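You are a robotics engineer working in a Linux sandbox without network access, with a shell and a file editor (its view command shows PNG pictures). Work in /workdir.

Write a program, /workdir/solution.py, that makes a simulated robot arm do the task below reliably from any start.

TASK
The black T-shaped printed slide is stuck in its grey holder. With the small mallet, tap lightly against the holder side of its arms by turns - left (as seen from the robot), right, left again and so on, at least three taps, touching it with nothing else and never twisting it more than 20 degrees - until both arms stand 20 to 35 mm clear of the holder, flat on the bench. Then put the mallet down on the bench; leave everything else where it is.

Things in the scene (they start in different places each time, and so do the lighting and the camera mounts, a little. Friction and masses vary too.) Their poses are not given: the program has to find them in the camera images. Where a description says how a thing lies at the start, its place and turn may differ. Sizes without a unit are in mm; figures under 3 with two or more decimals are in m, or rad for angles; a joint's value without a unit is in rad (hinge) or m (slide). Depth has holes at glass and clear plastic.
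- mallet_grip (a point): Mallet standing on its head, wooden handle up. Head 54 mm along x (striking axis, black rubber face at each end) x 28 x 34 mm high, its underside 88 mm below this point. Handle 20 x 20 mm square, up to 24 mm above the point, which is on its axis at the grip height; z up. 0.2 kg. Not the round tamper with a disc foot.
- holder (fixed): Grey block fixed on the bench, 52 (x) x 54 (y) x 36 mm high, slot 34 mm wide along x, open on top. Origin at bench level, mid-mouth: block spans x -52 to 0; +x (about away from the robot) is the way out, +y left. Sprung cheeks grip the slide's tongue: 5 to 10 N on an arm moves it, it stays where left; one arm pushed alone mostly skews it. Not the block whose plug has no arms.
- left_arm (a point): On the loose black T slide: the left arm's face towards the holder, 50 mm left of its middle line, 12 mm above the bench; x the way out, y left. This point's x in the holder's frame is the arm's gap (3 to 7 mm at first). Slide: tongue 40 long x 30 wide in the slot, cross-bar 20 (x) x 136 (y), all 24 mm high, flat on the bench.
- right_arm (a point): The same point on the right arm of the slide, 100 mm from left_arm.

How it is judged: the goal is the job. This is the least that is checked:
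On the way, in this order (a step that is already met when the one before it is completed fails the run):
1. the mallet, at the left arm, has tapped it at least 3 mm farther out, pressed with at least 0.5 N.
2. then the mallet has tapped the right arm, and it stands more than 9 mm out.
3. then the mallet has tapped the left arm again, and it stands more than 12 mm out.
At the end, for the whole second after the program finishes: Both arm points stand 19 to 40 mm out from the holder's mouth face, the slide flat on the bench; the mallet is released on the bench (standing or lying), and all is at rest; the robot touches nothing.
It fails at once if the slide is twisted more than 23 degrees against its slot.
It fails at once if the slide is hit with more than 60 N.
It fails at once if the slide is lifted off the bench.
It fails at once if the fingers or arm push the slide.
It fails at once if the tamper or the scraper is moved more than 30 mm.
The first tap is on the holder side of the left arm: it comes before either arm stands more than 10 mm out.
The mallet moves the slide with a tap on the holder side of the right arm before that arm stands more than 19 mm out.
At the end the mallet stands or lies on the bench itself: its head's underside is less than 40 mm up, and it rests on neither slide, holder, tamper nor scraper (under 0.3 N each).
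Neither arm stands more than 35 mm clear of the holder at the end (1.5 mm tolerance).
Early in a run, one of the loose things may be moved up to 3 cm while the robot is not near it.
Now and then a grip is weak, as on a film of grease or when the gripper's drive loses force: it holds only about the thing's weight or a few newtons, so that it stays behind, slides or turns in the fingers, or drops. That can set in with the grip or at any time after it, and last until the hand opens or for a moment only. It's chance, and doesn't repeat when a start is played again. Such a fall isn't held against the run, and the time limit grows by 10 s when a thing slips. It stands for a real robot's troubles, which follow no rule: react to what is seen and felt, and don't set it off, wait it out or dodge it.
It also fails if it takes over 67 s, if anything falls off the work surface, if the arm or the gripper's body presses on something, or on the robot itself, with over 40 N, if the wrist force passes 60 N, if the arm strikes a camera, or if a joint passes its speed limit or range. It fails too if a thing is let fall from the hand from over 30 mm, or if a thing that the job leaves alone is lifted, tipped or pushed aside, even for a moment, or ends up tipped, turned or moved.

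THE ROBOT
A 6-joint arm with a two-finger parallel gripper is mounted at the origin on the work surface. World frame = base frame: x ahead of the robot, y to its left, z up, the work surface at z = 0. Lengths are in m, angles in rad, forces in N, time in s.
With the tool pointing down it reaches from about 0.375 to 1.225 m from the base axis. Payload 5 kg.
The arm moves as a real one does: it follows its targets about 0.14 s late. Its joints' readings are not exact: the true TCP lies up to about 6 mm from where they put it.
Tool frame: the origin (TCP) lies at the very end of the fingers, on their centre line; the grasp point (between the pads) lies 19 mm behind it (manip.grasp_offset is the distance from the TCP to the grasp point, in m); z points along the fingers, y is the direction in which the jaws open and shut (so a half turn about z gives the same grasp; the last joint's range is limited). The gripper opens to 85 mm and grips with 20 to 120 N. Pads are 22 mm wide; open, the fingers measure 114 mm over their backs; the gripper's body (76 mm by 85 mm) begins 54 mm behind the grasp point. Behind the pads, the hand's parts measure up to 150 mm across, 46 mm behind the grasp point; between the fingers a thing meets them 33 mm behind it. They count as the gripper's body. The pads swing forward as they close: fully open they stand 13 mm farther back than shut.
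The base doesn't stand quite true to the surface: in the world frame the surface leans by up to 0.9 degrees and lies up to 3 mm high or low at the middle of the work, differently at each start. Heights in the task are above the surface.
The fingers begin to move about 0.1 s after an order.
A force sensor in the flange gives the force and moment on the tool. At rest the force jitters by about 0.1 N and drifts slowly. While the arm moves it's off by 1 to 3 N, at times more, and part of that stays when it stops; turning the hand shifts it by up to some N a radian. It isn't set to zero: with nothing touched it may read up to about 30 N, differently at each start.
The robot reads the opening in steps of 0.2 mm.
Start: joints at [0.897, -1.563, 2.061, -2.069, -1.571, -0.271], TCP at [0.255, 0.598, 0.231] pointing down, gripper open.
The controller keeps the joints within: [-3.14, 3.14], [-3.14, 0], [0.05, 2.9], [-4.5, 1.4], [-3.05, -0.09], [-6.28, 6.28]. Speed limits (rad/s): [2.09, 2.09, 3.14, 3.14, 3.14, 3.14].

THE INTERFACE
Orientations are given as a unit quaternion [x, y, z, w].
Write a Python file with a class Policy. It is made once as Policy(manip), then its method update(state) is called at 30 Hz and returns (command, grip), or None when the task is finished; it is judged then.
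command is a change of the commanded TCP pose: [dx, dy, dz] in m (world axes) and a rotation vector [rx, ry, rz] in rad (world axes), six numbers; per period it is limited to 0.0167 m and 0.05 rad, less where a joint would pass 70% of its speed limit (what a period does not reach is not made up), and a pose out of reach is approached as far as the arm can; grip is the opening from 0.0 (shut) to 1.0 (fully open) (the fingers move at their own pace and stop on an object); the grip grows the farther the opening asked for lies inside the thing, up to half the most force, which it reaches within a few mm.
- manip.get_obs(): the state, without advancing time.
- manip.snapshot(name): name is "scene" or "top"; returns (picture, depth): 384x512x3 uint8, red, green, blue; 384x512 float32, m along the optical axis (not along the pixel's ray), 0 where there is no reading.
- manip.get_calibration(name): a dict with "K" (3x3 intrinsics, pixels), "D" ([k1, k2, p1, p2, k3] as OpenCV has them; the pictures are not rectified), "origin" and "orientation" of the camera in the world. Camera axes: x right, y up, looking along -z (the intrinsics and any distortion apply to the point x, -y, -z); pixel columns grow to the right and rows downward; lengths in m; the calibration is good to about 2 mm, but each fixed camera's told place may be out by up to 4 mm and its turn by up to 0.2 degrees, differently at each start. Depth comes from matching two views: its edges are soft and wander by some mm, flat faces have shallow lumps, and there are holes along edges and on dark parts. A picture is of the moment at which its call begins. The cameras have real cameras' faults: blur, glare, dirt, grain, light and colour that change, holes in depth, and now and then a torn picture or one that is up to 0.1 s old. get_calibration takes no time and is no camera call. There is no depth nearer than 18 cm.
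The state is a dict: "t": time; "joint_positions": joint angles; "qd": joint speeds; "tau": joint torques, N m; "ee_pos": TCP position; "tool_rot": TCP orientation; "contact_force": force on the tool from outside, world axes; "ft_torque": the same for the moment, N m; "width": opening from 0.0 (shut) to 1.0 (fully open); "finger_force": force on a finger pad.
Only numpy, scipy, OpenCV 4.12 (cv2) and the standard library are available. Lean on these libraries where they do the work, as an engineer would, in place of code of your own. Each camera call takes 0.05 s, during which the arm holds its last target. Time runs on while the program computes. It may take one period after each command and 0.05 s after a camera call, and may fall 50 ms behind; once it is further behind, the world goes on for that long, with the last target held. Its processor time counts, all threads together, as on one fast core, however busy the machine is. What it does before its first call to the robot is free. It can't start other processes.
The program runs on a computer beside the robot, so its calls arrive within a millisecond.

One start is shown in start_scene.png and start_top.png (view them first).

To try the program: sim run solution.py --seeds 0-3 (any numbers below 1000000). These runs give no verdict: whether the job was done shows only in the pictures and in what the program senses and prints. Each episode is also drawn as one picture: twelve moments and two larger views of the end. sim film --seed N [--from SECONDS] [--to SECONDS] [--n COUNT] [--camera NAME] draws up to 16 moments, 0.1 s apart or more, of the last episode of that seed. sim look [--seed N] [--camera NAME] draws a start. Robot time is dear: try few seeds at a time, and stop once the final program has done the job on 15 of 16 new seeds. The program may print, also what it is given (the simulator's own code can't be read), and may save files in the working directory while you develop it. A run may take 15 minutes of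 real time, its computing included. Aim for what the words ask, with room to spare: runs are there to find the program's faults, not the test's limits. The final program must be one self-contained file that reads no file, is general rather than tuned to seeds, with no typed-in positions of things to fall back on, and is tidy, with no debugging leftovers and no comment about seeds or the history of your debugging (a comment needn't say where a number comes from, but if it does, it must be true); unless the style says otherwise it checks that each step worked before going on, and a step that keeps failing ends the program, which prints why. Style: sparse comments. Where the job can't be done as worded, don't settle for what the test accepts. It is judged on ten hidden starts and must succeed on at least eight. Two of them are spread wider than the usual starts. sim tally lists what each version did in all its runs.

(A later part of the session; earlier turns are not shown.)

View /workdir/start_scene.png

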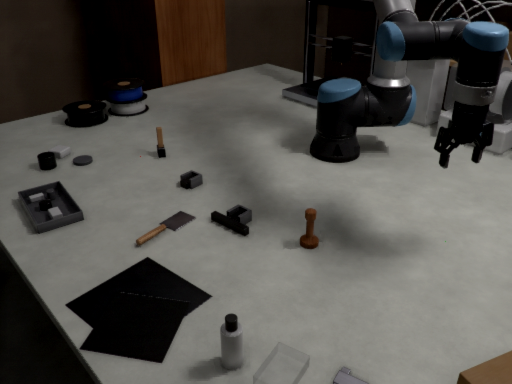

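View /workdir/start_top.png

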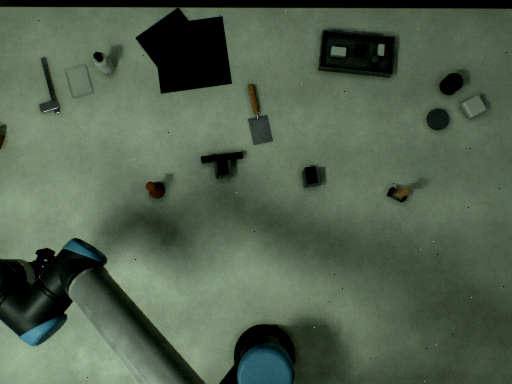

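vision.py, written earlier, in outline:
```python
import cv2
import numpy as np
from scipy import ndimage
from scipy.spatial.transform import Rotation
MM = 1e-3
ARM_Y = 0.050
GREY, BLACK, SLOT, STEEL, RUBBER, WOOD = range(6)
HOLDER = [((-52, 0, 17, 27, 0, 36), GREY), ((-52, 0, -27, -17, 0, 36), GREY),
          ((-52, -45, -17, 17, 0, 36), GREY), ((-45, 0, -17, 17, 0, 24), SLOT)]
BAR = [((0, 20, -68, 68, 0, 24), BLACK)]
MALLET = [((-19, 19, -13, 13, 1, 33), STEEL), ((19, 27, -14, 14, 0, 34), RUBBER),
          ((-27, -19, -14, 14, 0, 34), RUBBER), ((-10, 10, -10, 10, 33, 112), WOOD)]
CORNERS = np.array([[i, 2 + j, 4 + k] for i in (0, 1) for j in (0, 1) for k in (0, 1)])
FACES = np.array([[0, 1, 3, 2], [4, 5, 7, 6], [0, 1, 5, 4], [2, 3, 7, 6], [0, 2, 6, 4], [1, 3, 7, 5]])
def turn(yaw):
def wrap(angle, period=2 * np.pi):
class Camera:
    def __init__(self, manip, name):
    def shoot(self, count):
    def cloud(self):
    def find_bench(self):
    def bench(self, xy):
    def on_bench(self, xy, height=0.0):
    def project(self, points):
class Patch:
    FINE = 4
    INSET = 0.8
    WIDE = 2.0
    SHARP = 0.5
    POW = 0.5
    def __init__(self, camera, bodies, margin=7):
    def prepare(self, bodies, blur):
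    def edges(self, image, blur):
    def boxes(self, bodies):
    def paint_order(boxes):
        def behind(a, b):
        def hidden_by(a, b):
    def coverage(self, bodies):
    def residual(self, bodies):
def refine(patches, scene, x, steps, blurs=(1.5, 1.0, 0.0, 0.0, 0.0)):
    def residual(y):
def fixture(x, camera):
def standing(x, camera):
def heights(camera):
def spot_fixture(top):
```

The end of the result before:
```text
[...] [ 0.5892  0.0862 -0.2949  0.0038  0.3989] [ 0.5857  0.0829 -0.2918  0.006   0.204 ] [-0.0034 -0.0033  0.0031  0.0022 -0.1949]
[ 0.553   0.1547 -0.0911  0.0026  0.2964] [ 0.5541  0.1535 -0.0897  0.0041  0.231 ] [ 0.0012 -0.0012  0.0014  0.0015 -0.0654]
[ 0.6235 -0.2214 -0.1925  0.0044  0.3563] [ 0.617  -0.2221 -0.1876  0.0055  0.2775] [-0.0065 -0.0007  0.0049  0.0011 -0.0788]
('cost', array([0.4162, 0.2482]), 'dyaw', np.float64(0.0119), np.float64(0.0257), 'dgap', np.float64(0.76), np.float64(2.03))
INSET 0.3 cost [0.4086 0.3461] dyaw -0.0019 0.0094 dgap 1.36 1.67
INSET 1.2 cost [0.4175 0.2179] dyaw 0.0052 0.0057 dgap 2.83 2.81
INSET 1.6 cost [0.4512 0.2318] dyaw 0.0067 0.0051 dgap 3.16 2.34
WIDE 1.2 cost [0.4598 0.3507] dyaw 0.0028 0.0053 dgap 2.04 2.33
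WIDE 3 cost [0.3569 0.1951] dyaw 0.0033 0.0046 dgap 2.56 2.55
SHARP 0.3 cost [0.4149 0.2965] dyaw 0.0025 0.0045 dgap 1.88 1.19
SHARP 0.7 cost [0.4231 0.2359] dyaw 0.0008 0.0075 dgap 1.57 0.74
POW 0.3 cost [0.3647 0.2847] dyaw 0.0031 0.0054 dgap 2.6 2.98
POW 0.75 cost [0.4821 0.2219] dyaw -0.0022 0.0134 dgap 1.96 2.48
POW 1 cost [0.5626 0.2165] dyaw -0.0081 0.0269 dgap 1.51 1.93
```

```bash
cd /workdir; sed -i 's/INSET = 0.8/INSET = 1.0/; s/WIDE = 2.0/WIDE = 2.5/; s/SHARP = 0.5/SHARP = 0.6/' vision.py
cat > exp_body.py <<'E'

import pickle,time
np.set_printoptions(precision=4,suppress=True,linewidth=160)
DT=1/30
def hand(yaw):
    return Rotation.from_matrix(turn(yaw)@np.array([[0,1,0],[1,0,0],[0,0,-1.]]))
class Policy:
    def __init__(s,m):
        s.m=m; s.top=Camera(m,'top'); s.side=Camera(m,'scene'); s.job=s.run(); s.grip=1.0; s.log=[]; s.pics=[]; s.tag=''; s.pos=None
    def update(s,st):
        s.st=st
        if s.pos is None:
            s.pos=st['ee_pos'].copy(); s.rot=Rotation.from_quat(st['tool_rot']); y=s.rot.apply([0,1,0]); s.yaw=np.arctan2(y[1],y[0]); s.sent=s.pos.copy(); s.tilt=Rotation.identity()
        s.log.append(dict(st,tag=s.tag,cmd=s.pos.copy()))
        try: next(s.job)
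        except StopIteration:
            pickle.dump((s.log,s.pics,s.info),open('data/e_%d.pkl'%int(time.time()*1000),'wb')); return None
        rot=s.tilt*hand(s.yaw)
        c=np.r_[s.pos-s.sent,(rot*s.rot.inv()).as_rotvec()]; s.sent=s.pos.copy(); s.rot=rot
        return c,s.grip
    def wait(s,t):
        for _ in range(round(t/DT)): yield
    def move(s,p,v=.2,yaw=None,stop=None):
        a=s.pos.copy(); y0=s.yaw; yaw=y0 if yaw is None else yaw; L=np.linalg.norm(p-a)
        n=int(max(1.57*L/v,1.57*abs(yaw-y0)/1.2,2.2*np.sqrt(L/1.5))/DT)+1
        for i in range(1,n+1):
            u=(1-np.cos(np.pi*i/n))/2; s.pos=a+u*(p-a); s.yaw=y0+u*(yaw-y0); yield
    def creep(s,d,v,L,F):
        f0=np.mean([l['contact_force'] for l in s.log[-4:]],0)
        for i in range(int(L/v/DT)):
            s.pos=s.pos+d*v*DT; yield
            if -(s.st['contact_force']-f0)@d>F: return s.st['ee_pos'].copy()
    def look(s,tag):
        s.side.shoot(3); s.top.shoot(1); s.pics.append((tag,s.side.frames,s.side.depths,s.top.frames,dict(s.st)))
    def run(s):
        cams=[s.top,s.side]
        for c in cams: c.shoot(4); c.find_bench()
        x0=spot_fixture(s.top)[1]; posts=spot_posts(s.top)
        t=(cams[0].plane[:2]+cams[1].plane[:2])/2
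        for c in cams: c.plane=np.r_[t,-t@[.6,0]]
        s.tilt=Rotation.from_rotvec([t[1],-t[0],0])
        F=[]
        for c in cams:
            x=np.r_[x0,.005]; p=Patch(c,fixture(x,c),9)
            x,cost=refine([p],lambda y,c:fixture(np.r_[y,.005],c),x[:3],[.001,.001,.02],(2.5,1.5,1))
            x,cost=refine([p],fixture,np.r_[x,.005],[.001,.001,.02,.001],(.7,0,0,0)); F.append(x); print(x,cost)
        res=[]
        for xy in posts:
            r=[]
            for c in cams:
                p=Patch(c,standing(np.r_[xy,.8],c),10)
                r.append(min((refine([p],standing,np.r_[xy,y],[.001,.001,.06],(2,1,0,0)) for y in np.arange(4)*np.pi/4),key=lambda a:a[1]))
            res.append(r); print(r)
        r=min(res,key=lambda r:r[0][1]+r[1][1])
        s.info=dict(F=F,r=r,plane=s.top.plane,cal={n:s.m.get_calibration(n) for n in('top','scene')})
        xy=(r[0][0][:2]*2+r[1][0][:2])/3; H=(F[0]*2+F[1])/3
        hy=s.yaw+wrap(H[2]-s.yaw,np.pi); my=hy+wrap(r[1][0][2]-hy,np.pi); print('yaws',s.yaw,my,hy)
        B=s.top.on_bench; GZ=.086-.0187
        s.tag='go'; yield from s.move(B(xy,.15),.45,my); yield from s.wait(.3); s.look('hover')
        s.tag='down'; yield from s.move(B(xy,GZ),.15); yield from s.wait(.3)
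        s.tag='grip'; s.grip=0; yield from s.wait(1.3); s.look('grip')
        s.tag='lift'; yield from s.move(B(xy,GZ+.015)); yield from s.wait(.3)
        Rh=turn(H[2]); dz=GZ+.015
        def P(u,v): return B(H[:2]+Rh[:2,:2]@[u,v],dz)
        s.tag='carry'; yield from s.move(P(-.13,np.sign(xy[1]-H[1])*.1),.25,hy); yield from s.move(P(-.1,.053),.2); yield from s.wait(.4)
        s.tag='touch'; p=yield from s.creep(np.array([0,0,-1.]),.015,.03,2.5)
        dz=p[2]-s.top.bench(p)+.004; print('touch',dz-.004-GZ)
        yield from s.move(P(-.1,.053)); yield from s.wait(.3); s.look('ready')
        for k,(sd,push) in enumerate([(1,.005),(-1,.008),(1,.008),(-1,.008),(1,.008),(-1,.005),(1,.003)]):
            s.tag='mv%d'%k
            yield from s.move(P(-.095,.053*sd)); yield from s.move(P(-.037,.053*sd)); yield from s.wait(.3)
            s.tag='tap%d'%k
            p=yield from s.creep(Rh[:,0],.02,.045,1.5)
            if p is None: print('none'); break
            u=(p[:2]-H[:2])@Rh[:2,0]; print(k,'contact',u+.027)
            yield from s.move(P(u+push,.053*sd),.03); yield from s.wait(.25)
            s.tag='back%d'%k
            yield from s.move(P(-.095,.053*sd)); yield from s.wait(.25); s.look('t%d'%k)
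            c=s.side; x=F[1]; g=lambda y,c:fixture(np.r_[x[:3],y],c)
            if k==0: y=np.array([x[3],0])
            y,cost=refine([Patch(c,g(y,c))],g,y,[.001,.02],(2,1,0,0)); print('  gaps',y[0]-.05*y[1],y[0]+.05*y[1],cost)
        s.tag='put'; yield from s.creep(np.array([0,0,-1.]),.015,.03,2.5); s.grip=1; yield from s.wait(.8); yield from s.move(s.pos+[0,0,.1]);yield from s.wait(.3); s.look('end')
E
cat vision.py exp_body.py > exp.py; sim run exp.py --seeds 1-2; ls pics data
```

```text
seed 1: stopped at 11.81 s: the program stopped with an error, or used up its computing time (11.81 s, 0.54 s of it while the program computed)
  peaks (forces smoothed over 0.04 s; joint_speed as a share of its limit): {'wrist_N': 1.38, 'joint_speed': 0.45}
  printed:
    Traceback (most recent call last):
      File "/workdir/exp.py", line 253, in update
        try: next(s.job)
             ~~~~^^^^^^^
      File "/workdir/exp.py", line 305, in run
        dz=p[2]-s.top.bench(p)+.004; print('touch',dz-.004-GZ)
           ~^^^
    TypeError: 'NoneType' object is not subscriptable
    [ 0.6275 -0.1283  0.3173  0.0029] 0.3138677179813385
    [ 0.6371 -0.1237  0.3115  0.0035] 0.2434319704771042
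    [(array([0.9279, 0.5388, 2.4734]), 0.6074379086494446), (array([0.9185, 0.5156, 2.5336]), 0.7635065913200378)]
    [(array([0.5718, 0.3695, 0.266 ]), 0.15732283890247345), (array([0.583 , 0.3696, 0.302 ]), 0.18291953206062317)]
    [(array([ 0.5189, -0.3682,  0.6239]), 0.6216747164726257), (array([ 0.5354, -0.3514,  2.5745]), 0.32784801721572876)]
    yaws -0.40279962801920854 0.3019737571910448 0.3153937987490356
seed 2: stopped at 14.40 s: the force at the wrist passed 60 N (14.4 s, 0.57 s of it while the program computed)
  peaks (forces smoothed over 0.04 s; joint_speed as a share of its limit): {'wrist_N': 62.73, 'joint_speed': 0.48}
  printed:
    [ 0.6321  0.1794 -0.2854  0.0045] 0.45445722341537476
    [ 0.6304  0.1917 -0.2846  0.0058] 0.15746720135211945
    [(array([0.9375, 0.5305, 1.1532]), 0.6903642416000366), (array([ 0.9167,  0.518 , -0.4621]), 0.8010656833648682)]
    [(array([ 0.4927, -0.3687,  3.2957]), 0.7461928725242615), (array([ 0.4976, -0.3389,  2.5431]), 0.34290802478790283)]
    [(array([0.4192, 0.4589, 1.7891]), 0.5731378793716431), (array([0.4198, 0.4662, 1.8009]), 0.21027308702468872)]
    yaws -0.40279386443234044 -1.340728146777821 -0.2851592285147412
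    touch -0.0015404564614494437
    0 contact 0.0032174966117558892
      gaps 0.0079725308463626 0.008095310913173847 0.24772709608078003
seed 1 drawn, picture: /workdir/pics/film_10_1.png
seed 2 drawn, picture: /workdir/pics/film_10_2.png
2 run
data:
g_1799220712840.pkl
g_1799220713204.pkl
g_1799220713448.pkl
g_1799220713453.pkl
g_1799220720687.pkl
g_1799220720791.pkl
g_1799220721160.pkl
g_1799220721429.pkl

pics:
all_scene.png
all_top.png
film_10_1.png
film_10_2.png
fit.png
z_scene.png
z_top.png
```

View /workdir/pics/film_10_1.png

View /workdir/pics/film_10_2.png

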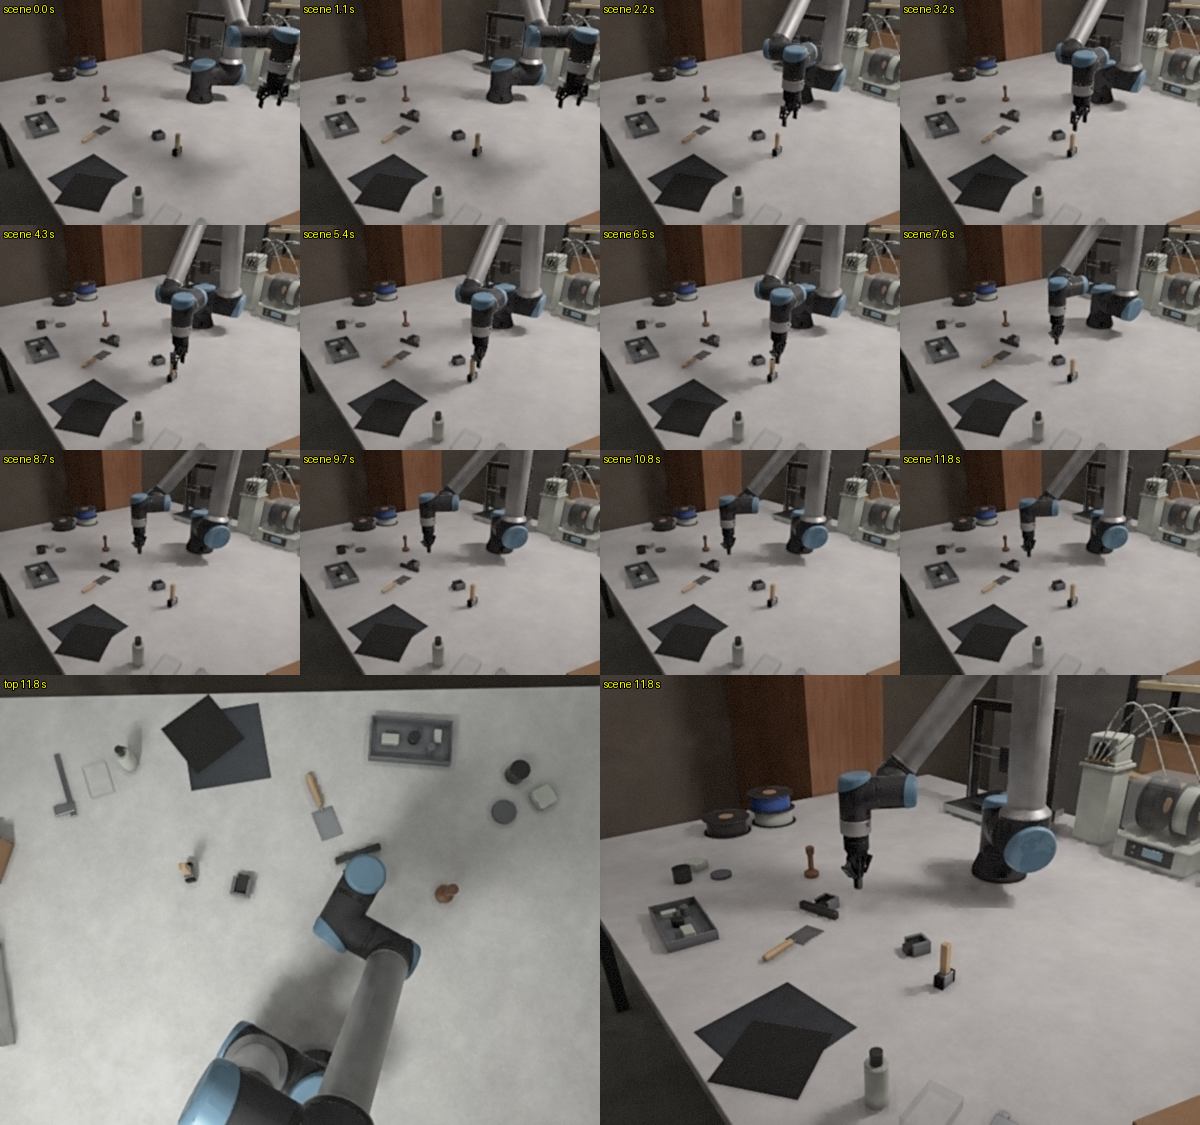

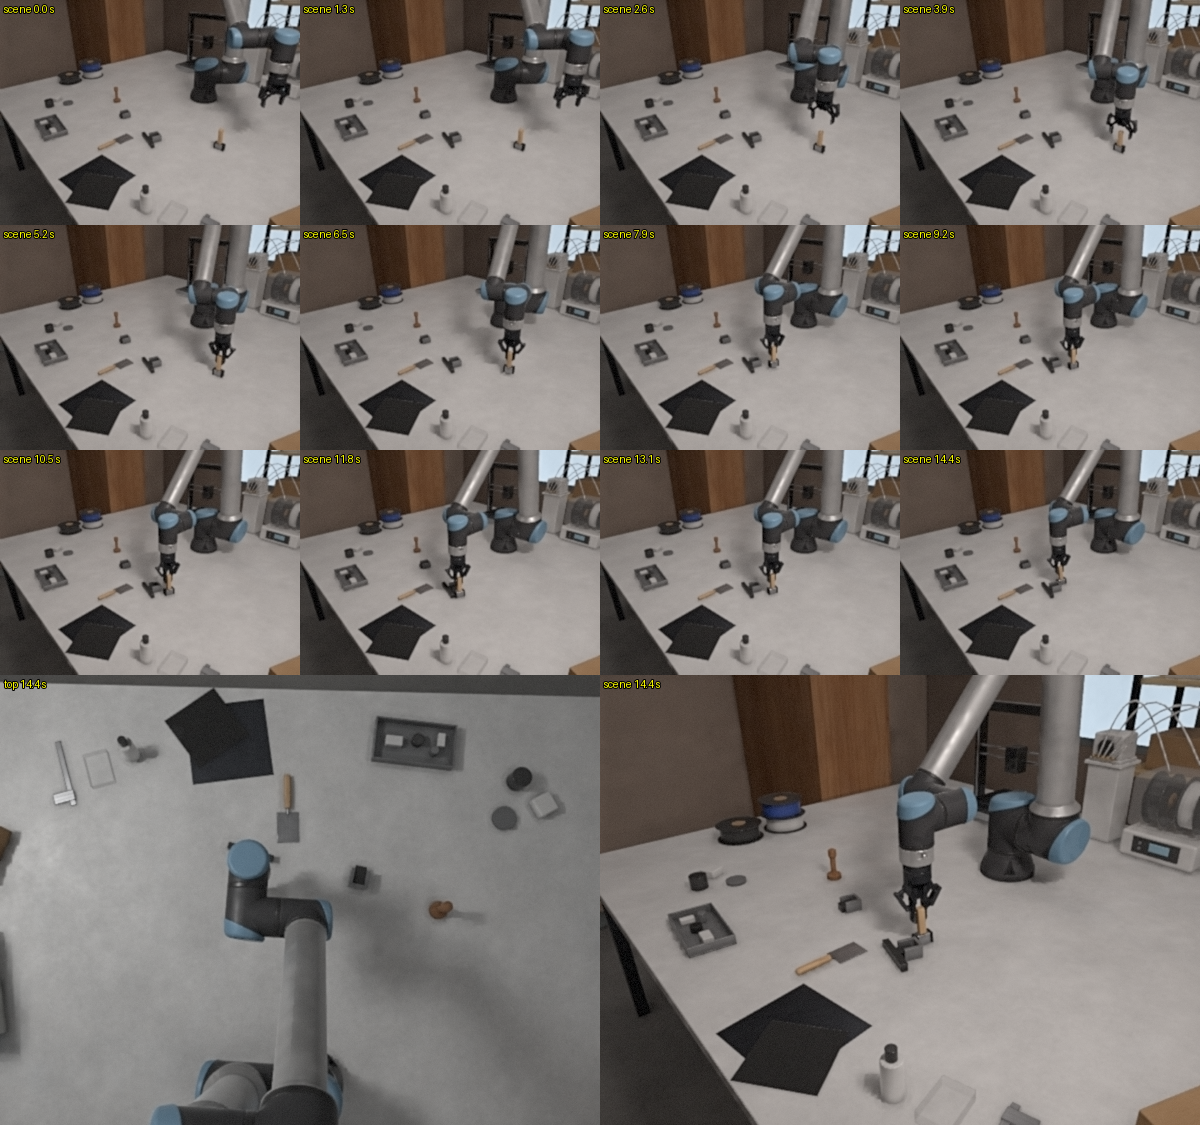

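```bash
cd /workdir; python3 - <<'E'
s=open('exp_body.py').read()
s=s.replace("yield from s.wait(.3); s.look('hover')\n","""yield from s.wait(.3); s.look('hover')
        c=s.side; x0=r[1][0]; p=Patch(c,standing(x0,c),20); p.prepare(standing(x0,c),1.5)
        cand=[x0+[a,b,0] for a in np.arange(-.036,.04,.012) for b in np.arange(-.036,.04,.012)]
        x=min(cand,key=lambda x:np.sum(p.residual(standing(x,c))**2)); p=Patch(c,standing(x,c),8)
        x,cost=min((refine([p],standing,x+[0,0,y],[.001,.001,.06],(2,1,0,0)) for y in (-.5,0,.5)),key=lambda a:a[1]); print('hover',x-x0,cost)
        xy=xy+(x-x0)[:2]; my+=(x-x0)[2]; yield from s.move(B(xy,.15),.45,my)
""")
s=s.replace("s.look('ready')\n","""s.look('ready')
        def held():
            c=s.side; e=s.st['ee_pos']; g=lambda y,c:[(MALLET,c.on_bench(y,.004),turn(hy))]
            p=Patch(c,g(e[:2],c),8); v=c.project(c.on_bench(e,.055)[None])[0,1]-p.low[1]
            p.weight=np.repeat(np.clip((np.arange(p.h)-v)/2,0,1),p.w)[:,None].astype('f4')
            y,cost=refine([p],g,e[:2],[.001,.001],(2.5,1.5,1,0,0)); print('  held',(y-e[:2])@Rh[:2,:2],cost); return y-e[:2]
        off=held(); H=F[1].copy(); H[:2]-=off
""")
s=s.replace("y[0]+.05*y[1],cost)","y[0]+.05*y[1],cost); held()")
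s=s.replace("    def wait(s,t):","""    def wait(s,t):""").replace("s.yaw=y0+u*(yaw-y0); yield","s.yaw=y0+u*(yaw-y0); yield\n            if np.linalg.norm(s.st['contact_force']-s.log[0]['contact_force'])>25: raise RuntimeError('force')")
s=s.replace("except StopIteration:","except Exception as e:\n            print(repr(e))")
open('exp_body.py','w').write(s)
E
cat vision.py exp_body.py > exp.py; sim run exp.py --seeds 1-2; ls data
```

```text
seed 1: ran (13.19 s, 0.56 s of it while the program computed)
  peaks (forces smoothed over 0.04 s; joint_speed as a share of its limit): {'wrist_N': 1.39, 'joint_speed': 0.45}
  printed:
    [ 0.628  -0.1287  0.313   0.0025] 0.3183187246322632
    [ 0.6368 -0.1237  0.3162  0.0034] 0.2200528383255005
    [(array([0.9283, 0.5392, 2.4615]), 0.6033475399017334), (array([0.9315, 0.5332, 2.2274]), 0.7286460399627686)]
    [(array([0.5718, 0.3694, 0.2707]), 0.15857185423374176), (array([0.5839, 0.3702, 3.4505]), 0.1808265745639801)]
    [(array([ 0.5194, -0.3684,  0.7924]), 0.6266824007034302), (array([ 0.5348, -0.3533,  2.6932]), 0.3229781985282898)]
    yaws -0.40279972304692746 0.3088960977271743 0.31405317592095694
    hover [-0.0011 -0.0005  0.0003] 0.3823685646057129
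    TypeError("'NoneType' object is not subscriptable")
seed 2: ran (10.82 s, 0.49 s of it while the program computed)
  peaks (forces smoothed over 0.04 s; joint_speed as a share of its limit): {'wrist_N': 35.25, 'joint_speed': 0.47}
  printed:
    [ 0.6325  0.1796 -0.2855  0.0043] 0.4498968720436096
    [ 0.6306  0.1916 -0.2859  0.0055] 0.1568702757358551
    [(array([ 0.9384,  0.5317, -0.4932]), 0.669284462928772), (array([0.9169, 0.5186, 2.6892]), 0.7966871857643127)]
    [(array([ 0.4924, -0.3692,  3.0832]), 0.7205794453620911), (array([ 0.4982, -0.3364,  2.6565]), 0.32754671573638916)]
    [(array([0.4189, 0.4583, 1.8292]), 0.5604280233383179), (array([0.42  , 0.4664, 1.8033]), 0.20485711097717285)]
    yaws -0.4027940444370704 -1.3383119266539774 -0.28559131655852693
    hover [0.0144 0.0098 0.0031] 0.19389137625694275
    touch -0.00014924673739263872
    RuntimeError('force')
seed 1 drawn, picture: /workdir/pics/film_12_1.png
seed 2 drawn, picture: /workdir/pics/film_12_2.png
2 run
e_1799221016557.pkl
e_1799221019421.pkl
g_1799220712840.pkl
g_1799220713204.pkl
g_1799220713448.pkl
g_1799220713453.pkl
g_1799220720687.pkl
g_1799220720791.pkl
g_1799220721160.pkl
g_1799220721429.pkl
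```

```bash
cd /workdir; cat > ve.py <<'E'
import pickle,glob,sys,numpy as np,cv2
np.set_printoptions(precision=4,suppress=True,linewidth=200)
from vision import *
def load(i): return pickle.load(open(sorted(glob.glob('data/e_*'))[i],'rb'))
class M:
    def __init__(s,c): s.c=c
    def get_calibration(s,n): return s.c[n]
def sheet(ids):
  rows=[]
  for i in ids:
    log,pics,info=load(i); c=Camera(M(info['cal']),'scene'); ims=[]
    for tag,fr,d,tf,st in pics:
        u,v=c.project(np.r_[st['ee_pos'][:2],.06][None])[0].astype(int)
        x=np.median(fr,0)[v-45:v+45,u-50:u+40,::-1]; ims.append((255*np.clip(x/np.percentile(x,95),0,1)**.6).astype('u1'))
    ims+= [ims[0]*0]*(-len(ims)%4)
    rows+=[np.hstack(ims[k:k+4]) for k in range(0,len(ims),4)]
  cv2.imwrite('pics/e.png',cv2.resize(np.vstack(rows),None,fx=4,fy=4,interpolation=0))
def dump(i,tags,step=1):
    log,pics,info=load(i)
    for l in log[::step]:
        if l['tag'] in tags: print('%.2f'%l['t'],l['tag'],(l['ee_pos']*1e3).round(1),((l['cmd']-l['ee_pos'])*1e3).round(1),(l['contact_force']-log[0]['contact_force']).round(2),(l['ft_torque']-log[0]['ft_torque']).round(3),round(l['width']*85,1),round(l['finger_force'],1))
E
python3 -c "
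from ve import *
sheet([0,1]); 
for i in (0,1):
  print(load(i)[2]['F']); dump(i,['grip','lift','touch'],3)"
```

View /workdir/pics/e.png

```text
[array([ 0.6325,  0.1796, -0.2855,  0.0043]), array([ 0.6306,  0.1916, -0.2859,  0.0055])]
4.09 grip [433.6 470.8  72. ] [ 0.  0. -0.] [-1.17 -1.33  0.74] [ 0.046 -0.109 -0.002] 84.9 0.0
4.19 grip [433.7 470.8  72. ] [-0. -0. -0.] [-1.23 -1.17  0.58] [ 0.057 -0.122 -0.001] 81.6 0.0
4.29 grip [433.7 470.8  72. ] [-0. -0. -0.] [-1.2  -1.16  0.42] [ 0.053 -0.124 -0.01 ] 68.2 0.0
4.39 grip [433.7 470.8  72. ] [-0.  0. -0.] [-1.3  -1.35  0.67] [ 0.056 -0.106 -0.006] 53.8 0.0
4.49 grip [433.7 470.8  72. ] [ 0. -0.  0.] [-1.12 -1.13  0.76] [ 0.042 -0.125 -0.001] 38.7 0.0
4.59 grip [433.7 470.8  72. ] [-0. -0. -0.] [-1.36 -1.32  0.56] [ 0.061 -0.114 -0.001] 22.9 0.0
4.69 grip [433.8 470.8  72.1] [-0.1 -0.  -0.1] [-0.78 -1.91  1.8 ] [-0.098 -0.204  0.003] 19.1 58.7
4.79 grip [433.8 470.8  72.1] [-0.1 -0.  -0.1] [-1.   -1.85  1.83] [-0.092 -0.198  0.007] 19.1 58.7
4.89 grip [433.8 470.8  72.1] [-0.1 -0.  -0.1] [-0.96 -2.09  1.67] [-0.095 -0.201  0.011] 19.1 58.7
4.99 grip [433.8 470.8  72.1] [-0.1 -0.  -0.1] [-1.04 -1.84  1.78] [-0.104 -0.203 -0.002] 19.1 58.7
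5.09 grip [433.8 470.8  72.1] [-0.1 -0.  -0.1] [-0.93 -1.83  1.87] [-0.094 -0.213  0.001] 19.1 58.7
5.19 grip [433.8 470.8  72.1] [-0.1 -0.  -0.1] [-0.81 -1.93  1.74] [-0.088 -0.191  0.   ] 19.1 58.7
5.29 grip [433.8 470.8  72.1] [-0.1 -0.  -0.1] [-0.98 -1.86  1.86] [-0.1   -0.186 -0.002] 19.1 58.7
5.59 lift [433.8 470.8  72.1] [-0.1 -0.   0.6] [-0.98 -1.91  1.66] [-0.091 -0.194  0.011] 19.1 58.7
5.69 lift [433.5 470.6  73. ] [0.2 0.1 8.2] [-1.16 -1.11 -2.82] [ 0.039 -0.107 -0.005] 19.1 58.5
5.79 lift [433.4 470.6  78.8] [0.3 0.2 8.2] [-1.36 -0.79 -2.66] [ 0.048 -0.112 -0.002] 19.1 58.5
5.89 lift [433.7 470.8  84.7] [-0.  -0.   2.3] [-1.2  -1.43 -1.35] [ 0.065 -0.13  -0.013] 19.1 58.5
5.99 lift [433.6 470.8  86.5] [ 0.  -0.   0.5] [-1.52 -1.04 -2.06] [ 0.073 -0.112 -0.002] 19.1 58.5
6.09 lift [433.6 470.7  86.8] [0.1 0.  0.2] [-1.57 -0.81 -2.38] [ 0.058 -0.121  0.004] 19.1 58.5
8.39 touch [550.7 262.6  85. ] [ 0.1  0.  -0.4] [ 0.01  0.46 -2.11] [-0.037 -0.006  0.004] 19.1 58.5
8.49 touch [550.8 262.6  84.6] [ 0.1  0.  -1.5] [ 0.31  0.15 -1.93] [-0.048 -0.005  0.001] 19.1 58.5
8.59 touch [550.8 262.6  83.4] [ 0.1  0.  -1.8] [ 0.17  0.07 -2.3 ] [-0.059  0.019 -0.004] 19.1 58.5
8.69 touch [550.7 262.6  81.9] [ 0.1  0.  -1.8] [-0.03 -0.1  -1.87] [-0.03   0.003 -0.006] 19.1 58.5
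8.79 touch [550.7 262.6  80.4] [ 0.1  0.  -1.8] [ 0.35 -0.14 -1.43] [-0.04   0.007 -0.007] 19.1 58.5
8.89 touch [550.7 262.6  79. ] [ 0.1  0.  -1.8] [ 0.21  0.19 -1.5 ] [-0.036  0.005  0.003] 19.1 58.5
8.99 touch [550.7 262.6  77.4] [ 0.1  0.  -1.8] [-0.09  0.19 -1.33] [-0.043  0.006  0.002] 19.1 58.5
9.09 touch [550.7 262.6  75.9] [ 0.1  0.  -1.8] [ 0.03 -0.1  -1.51] [-0.051 -0.005  0.014] 19.1 58.5
9.19 touch [550.7 262.6  74.5] [ 0.1  0.  -1.8] [ 0.26 -0.09 -1.76] [-0.047 -0.003 -0.012] 19.1 58.5
9.29 touch [550.7 262.6  73. ] [ 0.1  0.  -1.8] [ 0.26 -0.17 -1.73] [-0.044  0.001 -0.004] 19.1 58.5
9.39 touch [550.7 262.6  71.5] [ 0.1  0.  -1.8] [ 0.22 -0.03 -1.36] [-0.034  0.002 -0.004] 19.1 58.5
9.49 touch [550.7 262.6  70. ] [ 0.1  0.  -1.9] [-4.87  1.46 15.29] [0.39  1.213 0.01 ] 19.1 60.7
[array([ 0.628 , -0.1287,  0.313 ,  0.0025]), array([ 0.6368, -0.1237,  0.3162,  0.0034])]
4.16 grip [574.8 369.2  68.3] [ 0.  0. -0.] [2.   3.35 0.26] [-0.02  -0.079  0.024] 84.9 0.0
4.26 grip [574.8 369.2  68.3] [0. 0. 0.] [2.13 3.32 0.07] [-0.01  -0.087  0.042] 81.6 0.0
4.36 grip [574.8 369.2  68.3] [-0. -0. -0.] [2.07 3.58 0.13] [-0.01  -0.065  0.026] 68.2 0.0
4.46 grip [574.8 369.2  68.3] [ 0.  0. -0.] [1.94 3.3  0.36] [-0.002 -0.09   0.024] 53.8 0.0
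4.56 grip [574.8 369.2  68.3] [-0.1 -0.  -0. ] [2.52 3.71 0.29] [ 0.04  -0.198  0.041] 38.7 0.0
4.66 grip [574.8 369.2  68.3] [-0.1 -0.  -0.1] [2.5  3.52 0.16] [ 0.035 -0.189  0.038] 22.9 0.0
4.76 grip [574.8 369.2  68.3] [-0. -0. -0.] [2.25 3.37 0.12] [ 0.003 -0.07   0.032] 7.3 0.0
4.86 grip [574.7 369.2  68.3] [0. 0. 0.] [1.57 3.59 0.28] [0.007 0.049 0.026] 0.0 0.0
4.96 grip [574.7 369.2  68.3] [0.1 0.  0. ] [1.45 3.5  0.31] [0.021 0.039 0.03 ] -0.0 0.0
5.06 grip [574.7 369.2  68.3] [ 0. -0.  0.] [1.73 3.56 0.57] [0.018 0.037 0.03 ] -0.0 0.0
5.16 grip [574.7 369.2  68.3] [ 0.1 -0.   0. ] [1.71 3.42 0.2 ] [0.032 0.038 0.02 ] -0.0 0.0
5.26 grip [574.7 369.2  68.3] [ 0. -0.  0.] [1.53 3.55 0.52] [0.017 0.025 0.027] -0.0 0.0
5.36 grip [574.7 369.2  68.3] [0.1 0.  0. ] [1.61 3.65 0.33] [0.015 0.039 0.028] -0.0 0.0
5.66 lift [574.7 369.2  68.3] [0.  0.  0.8] [1.43 3.55 0.5 ] [0.027 0.046 0.025] -0.0 0.0
5.76 lift [574.6 369.1  69.3] [0.2 0.1 8.2] [ 1.62  3.55 -1.09] [0.013 0.024 0.017] -0.0 0.0
5.86 lift [574.6 369.1  75.2] [0.2 0.1 8.1] [ 2.16  3.22 -0.6 ] [ 0.025 -0.057  0.021] 0.0 0.0
5.96 lift [574.9 369.3  81.1] [-0.2 -0.1  2.2] [ 1.78  3.29 -0.03] [-0.017 -0.081  0.03 ] 0.0 0.0
6.06 lift [574.9 369.3  82.9] [-0.1 -0.   0.4] [ 2.23  3.05 -0.34] [-0.011 -0.086  0.038] 0.0 0.0
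6.16 lift [574.8 369.2  83.2] [-0. -0.  0.] [ 2.34  3.27 -0.63] [-0.011 -0.072  0.037] 0.0 0.0
9.96 touch [ 519.5 -107.5   83.1] [ 0. -0. -1.] [1.63 3.53 0.33] [-0.024 -0.071  0.032] 0.0 0.0
10.06 touch [ 519.5 -107.5   82.4] [-0.   0.  -1.8] [2.02 3.62 0.28] [-0.03  -0.079  0.024] 0.0 0.0
10.16 touch [ 519.5 -107.5   81.1] [-0.   0.  -1.9] [2.11 3.13 0.47] [-0.027 -0.078  0.033] 0.0 0.0
10.26 touch [ 519.5 -107.5   79.6] [ 0.  -0.  -1.9] [2.38 3.34 0.31] [-0.029 -0.079  0.036] 0.0 0.0
10.36 touch [ 519.5 -107.5   78.1] [-0.  0. -2.] [2.32 3.29 0.32] [-0.024 -0.078  0.031] 0.0 0.0
10.46 touch [ 519.5 -107.5   76.6] [-0.  0. -2.] [2.35 3.51 0.49] [-0.018 -0.08   0.02 ] 0.0 0.0
10.56 touch [ 519.5 -107.5   75.1] [ 0.  0. -2.] [ 2.21  3.29 -0.01] [-0.016 -0.08   0.025] 0.0 0.0
10.66 touch [ 519.5 -107.5   73.6] [-0. -0. -2.] [2.17 3.32 0.39] [-0.026 -0.076  0.027] 0.0 0.0
10.76 touch [ 519.5 -107.5   72.1] [-0. -0. -2.] [2.02 3.27 0.02] [-0.027 -0.074  0.025] 0.0 0.0
10.86 touch [ 519.5 -107.5   70.6] [ 0.  0. -2.] [2.43 3.63 0.5 ] [-0.009 -0.069  0.009] 0.0 0.0
10.96 touch [ 519.5 -107.5   69.1] [-0.  0. -2.] [2.38 3.57 0.56] [-0.016 -0.081  0.031] 0.0 0.0
11.06 touch [ 519.5 -107.5   67.6] [ 0.  -0.  -1.9] [2.08 3.47 0.32] [-0.022 -0.083  0.014] 0.0 0.0
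11.16 touch [ 519.5 -107.5   66.1] [ 0. -0. -2.] [ 2.34  3.25 -0.04] [-0.021 -0.078  0.022] 0.0 0.0
11.26 touch [ 519.5 -107.5   64.6] [-0.  0. -2.] [2.34 3.22 0.43] [-0.016 -0.077  0.013] 0.0 0.0
11.36 touch [ 519.5 -107.5   63.1] [-0. -0. -2.] [2.49 3.36 0.4 ] [-0.007 -0.071  0.012] 0.0 0.0
11.46 touch [ 519.5 -107.5   61.6] [ 0.  0. -2.] [2.31 3.18 0.44] [-0.016 -0.069  0.029] 0.0 0.0
11.56 touch [ 519.5 -107.5   60.1] [-0.  0. -2.] [2.29 3.22 0.34] [-0.012 -0.081  0.021] 0.0 0.0
11.66 touch [ 519.5 -107.5   58.6] [-0.  0. -2.] [2.21 2.9  0.34] [-0.023 -0.082  0.027] 0.0 0.0
11.76 touch [ 519.5 -107.5   57.1] [-0.  0. -2.] [2.44 3.3  0.16] [-0.027 -0.076  0.032] 0.0 0.0
11.86 touch [ 519.5 -107.5   55.6] [-0.  0. -2.] [2.02 3.05 0.46] [-0.025 -0.084  0.022] 0.0 0.0
```

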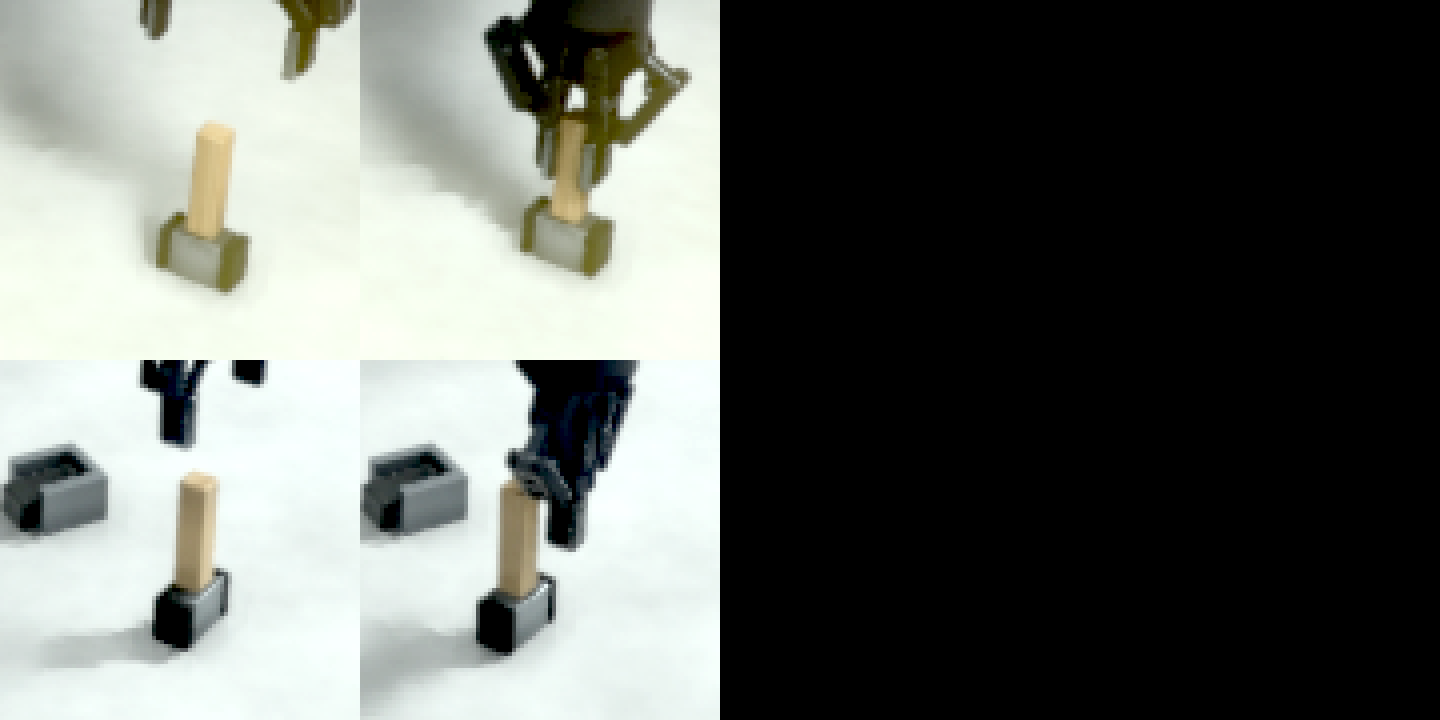

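```bash
cd /workdir; sim film --seed 1 --from 2.2 --to 3.8 --n 16; python3 -c "
from ve import *
dump(1,['go','down'],3); print(load(1)[1][0][4]['t'])"
```

```text
picture: /workdir/pics/part_0_1.png
1.01 go [255.  597.8 231.3] [ 3.7 -2.6 -0.9] [-0.69  0.13  0.28] [ 0.031  0.056 -0.002] 84.9 0.0
1.11 go [258.3 595.6 230.6] [11.7 -8.4 -3. ] [-1.33  1.26 -0.02] [ 0.068  0.095 -0.009] 84.9 0.0
1.21 go [267.7 589.  228.2] [ 20.6 -14.8  -5.3] [-0.93  1.32 -0.46] [0.091 0.109 0.005] 84.9 0.0
1.31 go [283.8 577.6 224.2] [ 28.8 -20.8  -7.3] [-1.24  1.73  1.39] [0.081 0.084 0.015] 84.9 0.0
1.41 go [306.3 561.9 218.6] [ 35.7 -25.8  -9.1] [ 0.23  1.65 -0.08] [0.068 0.066 0.011] 84.9 0.0
1.51 go [333.9 542.4 211.7] [ 40.8 -29.7 -10.4] [-0.24  1.69  0.42] [0.042 0.027 0.004] 84.9 0.0
1.61 go [365.5 520.1 203.8] [ 44.  -32.1 -11.2] [-0.58  3.81 -1.2 ] [0.012 0.004 0.015] 84.9 0.0
1.71 go [399.4 496.1 195.3] [ 45.1 -33.  -11.4] [ 0.11  1.26 -0.74] [ 0.001 -0.044  0.012] 84.9 0.0
1.81 go [434.1 471.5 186.6] [ 44.  -32.3 -11.2] [0.77 3.07 1.01] [-0.026 -0.077  0.035] 84.9 0.0
1.91 go [467.8 447.5 178.2] [ 40.9 -30.1 -10.4] [2.39 2.77 0.94] [-0.047 -0.117  0.022] 84.9 0.0
2.01 go [499.1 425.1 170.4] [ 35.8 -26.3  -9.1] [ 2.33  2.09 -0.81] [-0.076 -0.151  0.051] 84.9 0.0
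2.11 go [526.3 405.6 163.5] [ 29.  -21.3  -7.4] [ 2.04  2.9  -0.38] [-0.09  -0.191  0.024] 84.9 0.0
2.21 go [548.2 389.7 157.9] [ 20.8 -15.2  -5.3] [ 3.59  3.72 -0.71] [-0.099 -0.199  0.024] 84.9 0.0
2.31 go [563.8 378.4 154. ] [11.6 -8.4 -2.9] [3.52 2.72 0.24] [-0.108 -0.23   0.026] 84.9 0.0
2.41 go [572.4 372.2 151.8] [ 3.5 -2.5 -0.8] [ 2.86  2.75 -0.11] [-0.124 -0.205  0.038] 84.9 0.0
2.51 go [575.1 370.2 151.1] [ 0.7 -0.5 -0.1] [ 1.76  3.75 -0.14] [-0.038 -0.123  0.046] 84.9 0.0
2.61 go [575.7 369.8 151. ] [ 0.2 -0.1 -0. ] [ 1.76  3.8  -0.13] [-0.025 -0.084  0.043] 84.9 0.0
2.96 go [575.8 369.7 151. ] [-1.1 -0.5  0. ] [ 1.63  3.73 -0.12] [-0.02  -0.095  0.029] 84.9 0.0
3.06 down [575.2 369.4 150.9] [-0.5 -0.2 -2.6] [1.99 3.44 0.32] [-0.011 -0.058  0.033] 84.9 0.0
3.16 down [575.  369.3 148.8] [-0.2 -0.1 -8.2] [2.48 3.22 0.65] [-0.013 -0.075  0.032] 84.9 0.0
3.26 down [575.  369.3 142.5] [ -0.2  -0.1 -13.6] [2.64 3.54 0.59] [-0.001 -0.082  0.017] 84.9 0.0
3.36 down [575.  369.3 132.1] [ -0.2  -0.1 -17.5] [1.33 3.44 0.6 ] [-0.012 -0.063  0.02 ] 84.9 0.0
3.46 down [575.  369.3 118.7] [ -0.2  -0.1 -19. ] [2.09 3.07 0.95] [-0.005 -0.075  0.042] 84.9 0.0
3.56 down [574.9 369.3 104.3] [ -0.1  -0.  -18.2] [ 1.8   3.11 -0.22] [-0.004 -0.085  0.031] 84.9 0.0
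3.66 down [574.8 369.2  90.5] [ -0.   -0.  -14.9] [ 1.94  3.31 -0.77] [ 0.    -0.066  0.017] 84.9 0.0
3.76 down [574.7 369.2  79.3] [ 0.1  0.  -9.8] [ 2.48  3.61 -0.95] [-0.027 -0.081  0.016] 84.9 0.0
3.86 down [574.6 369.1  71.9] [ 0.2  0.1 -3.6] [ 2.06  3.37 -0.59] [-0.015 -0.083  0.014] 84.9 0.0
3.96 down [574.6 369.1  69. ] [ 0.2  0.1 -0.7] [ 2.    3.42 -0.1 ] [-0.006 -0.088  0.022] 84.9 0.0
4.06 down [574.7 369.2  68.4] [ 0.1  0.  -0.1] [2.26 3.53 0.22] [ 0.001 -0.107  0.034] 84.9 0.0
2.6417
```

View /workdir/pics/part_0_1.png

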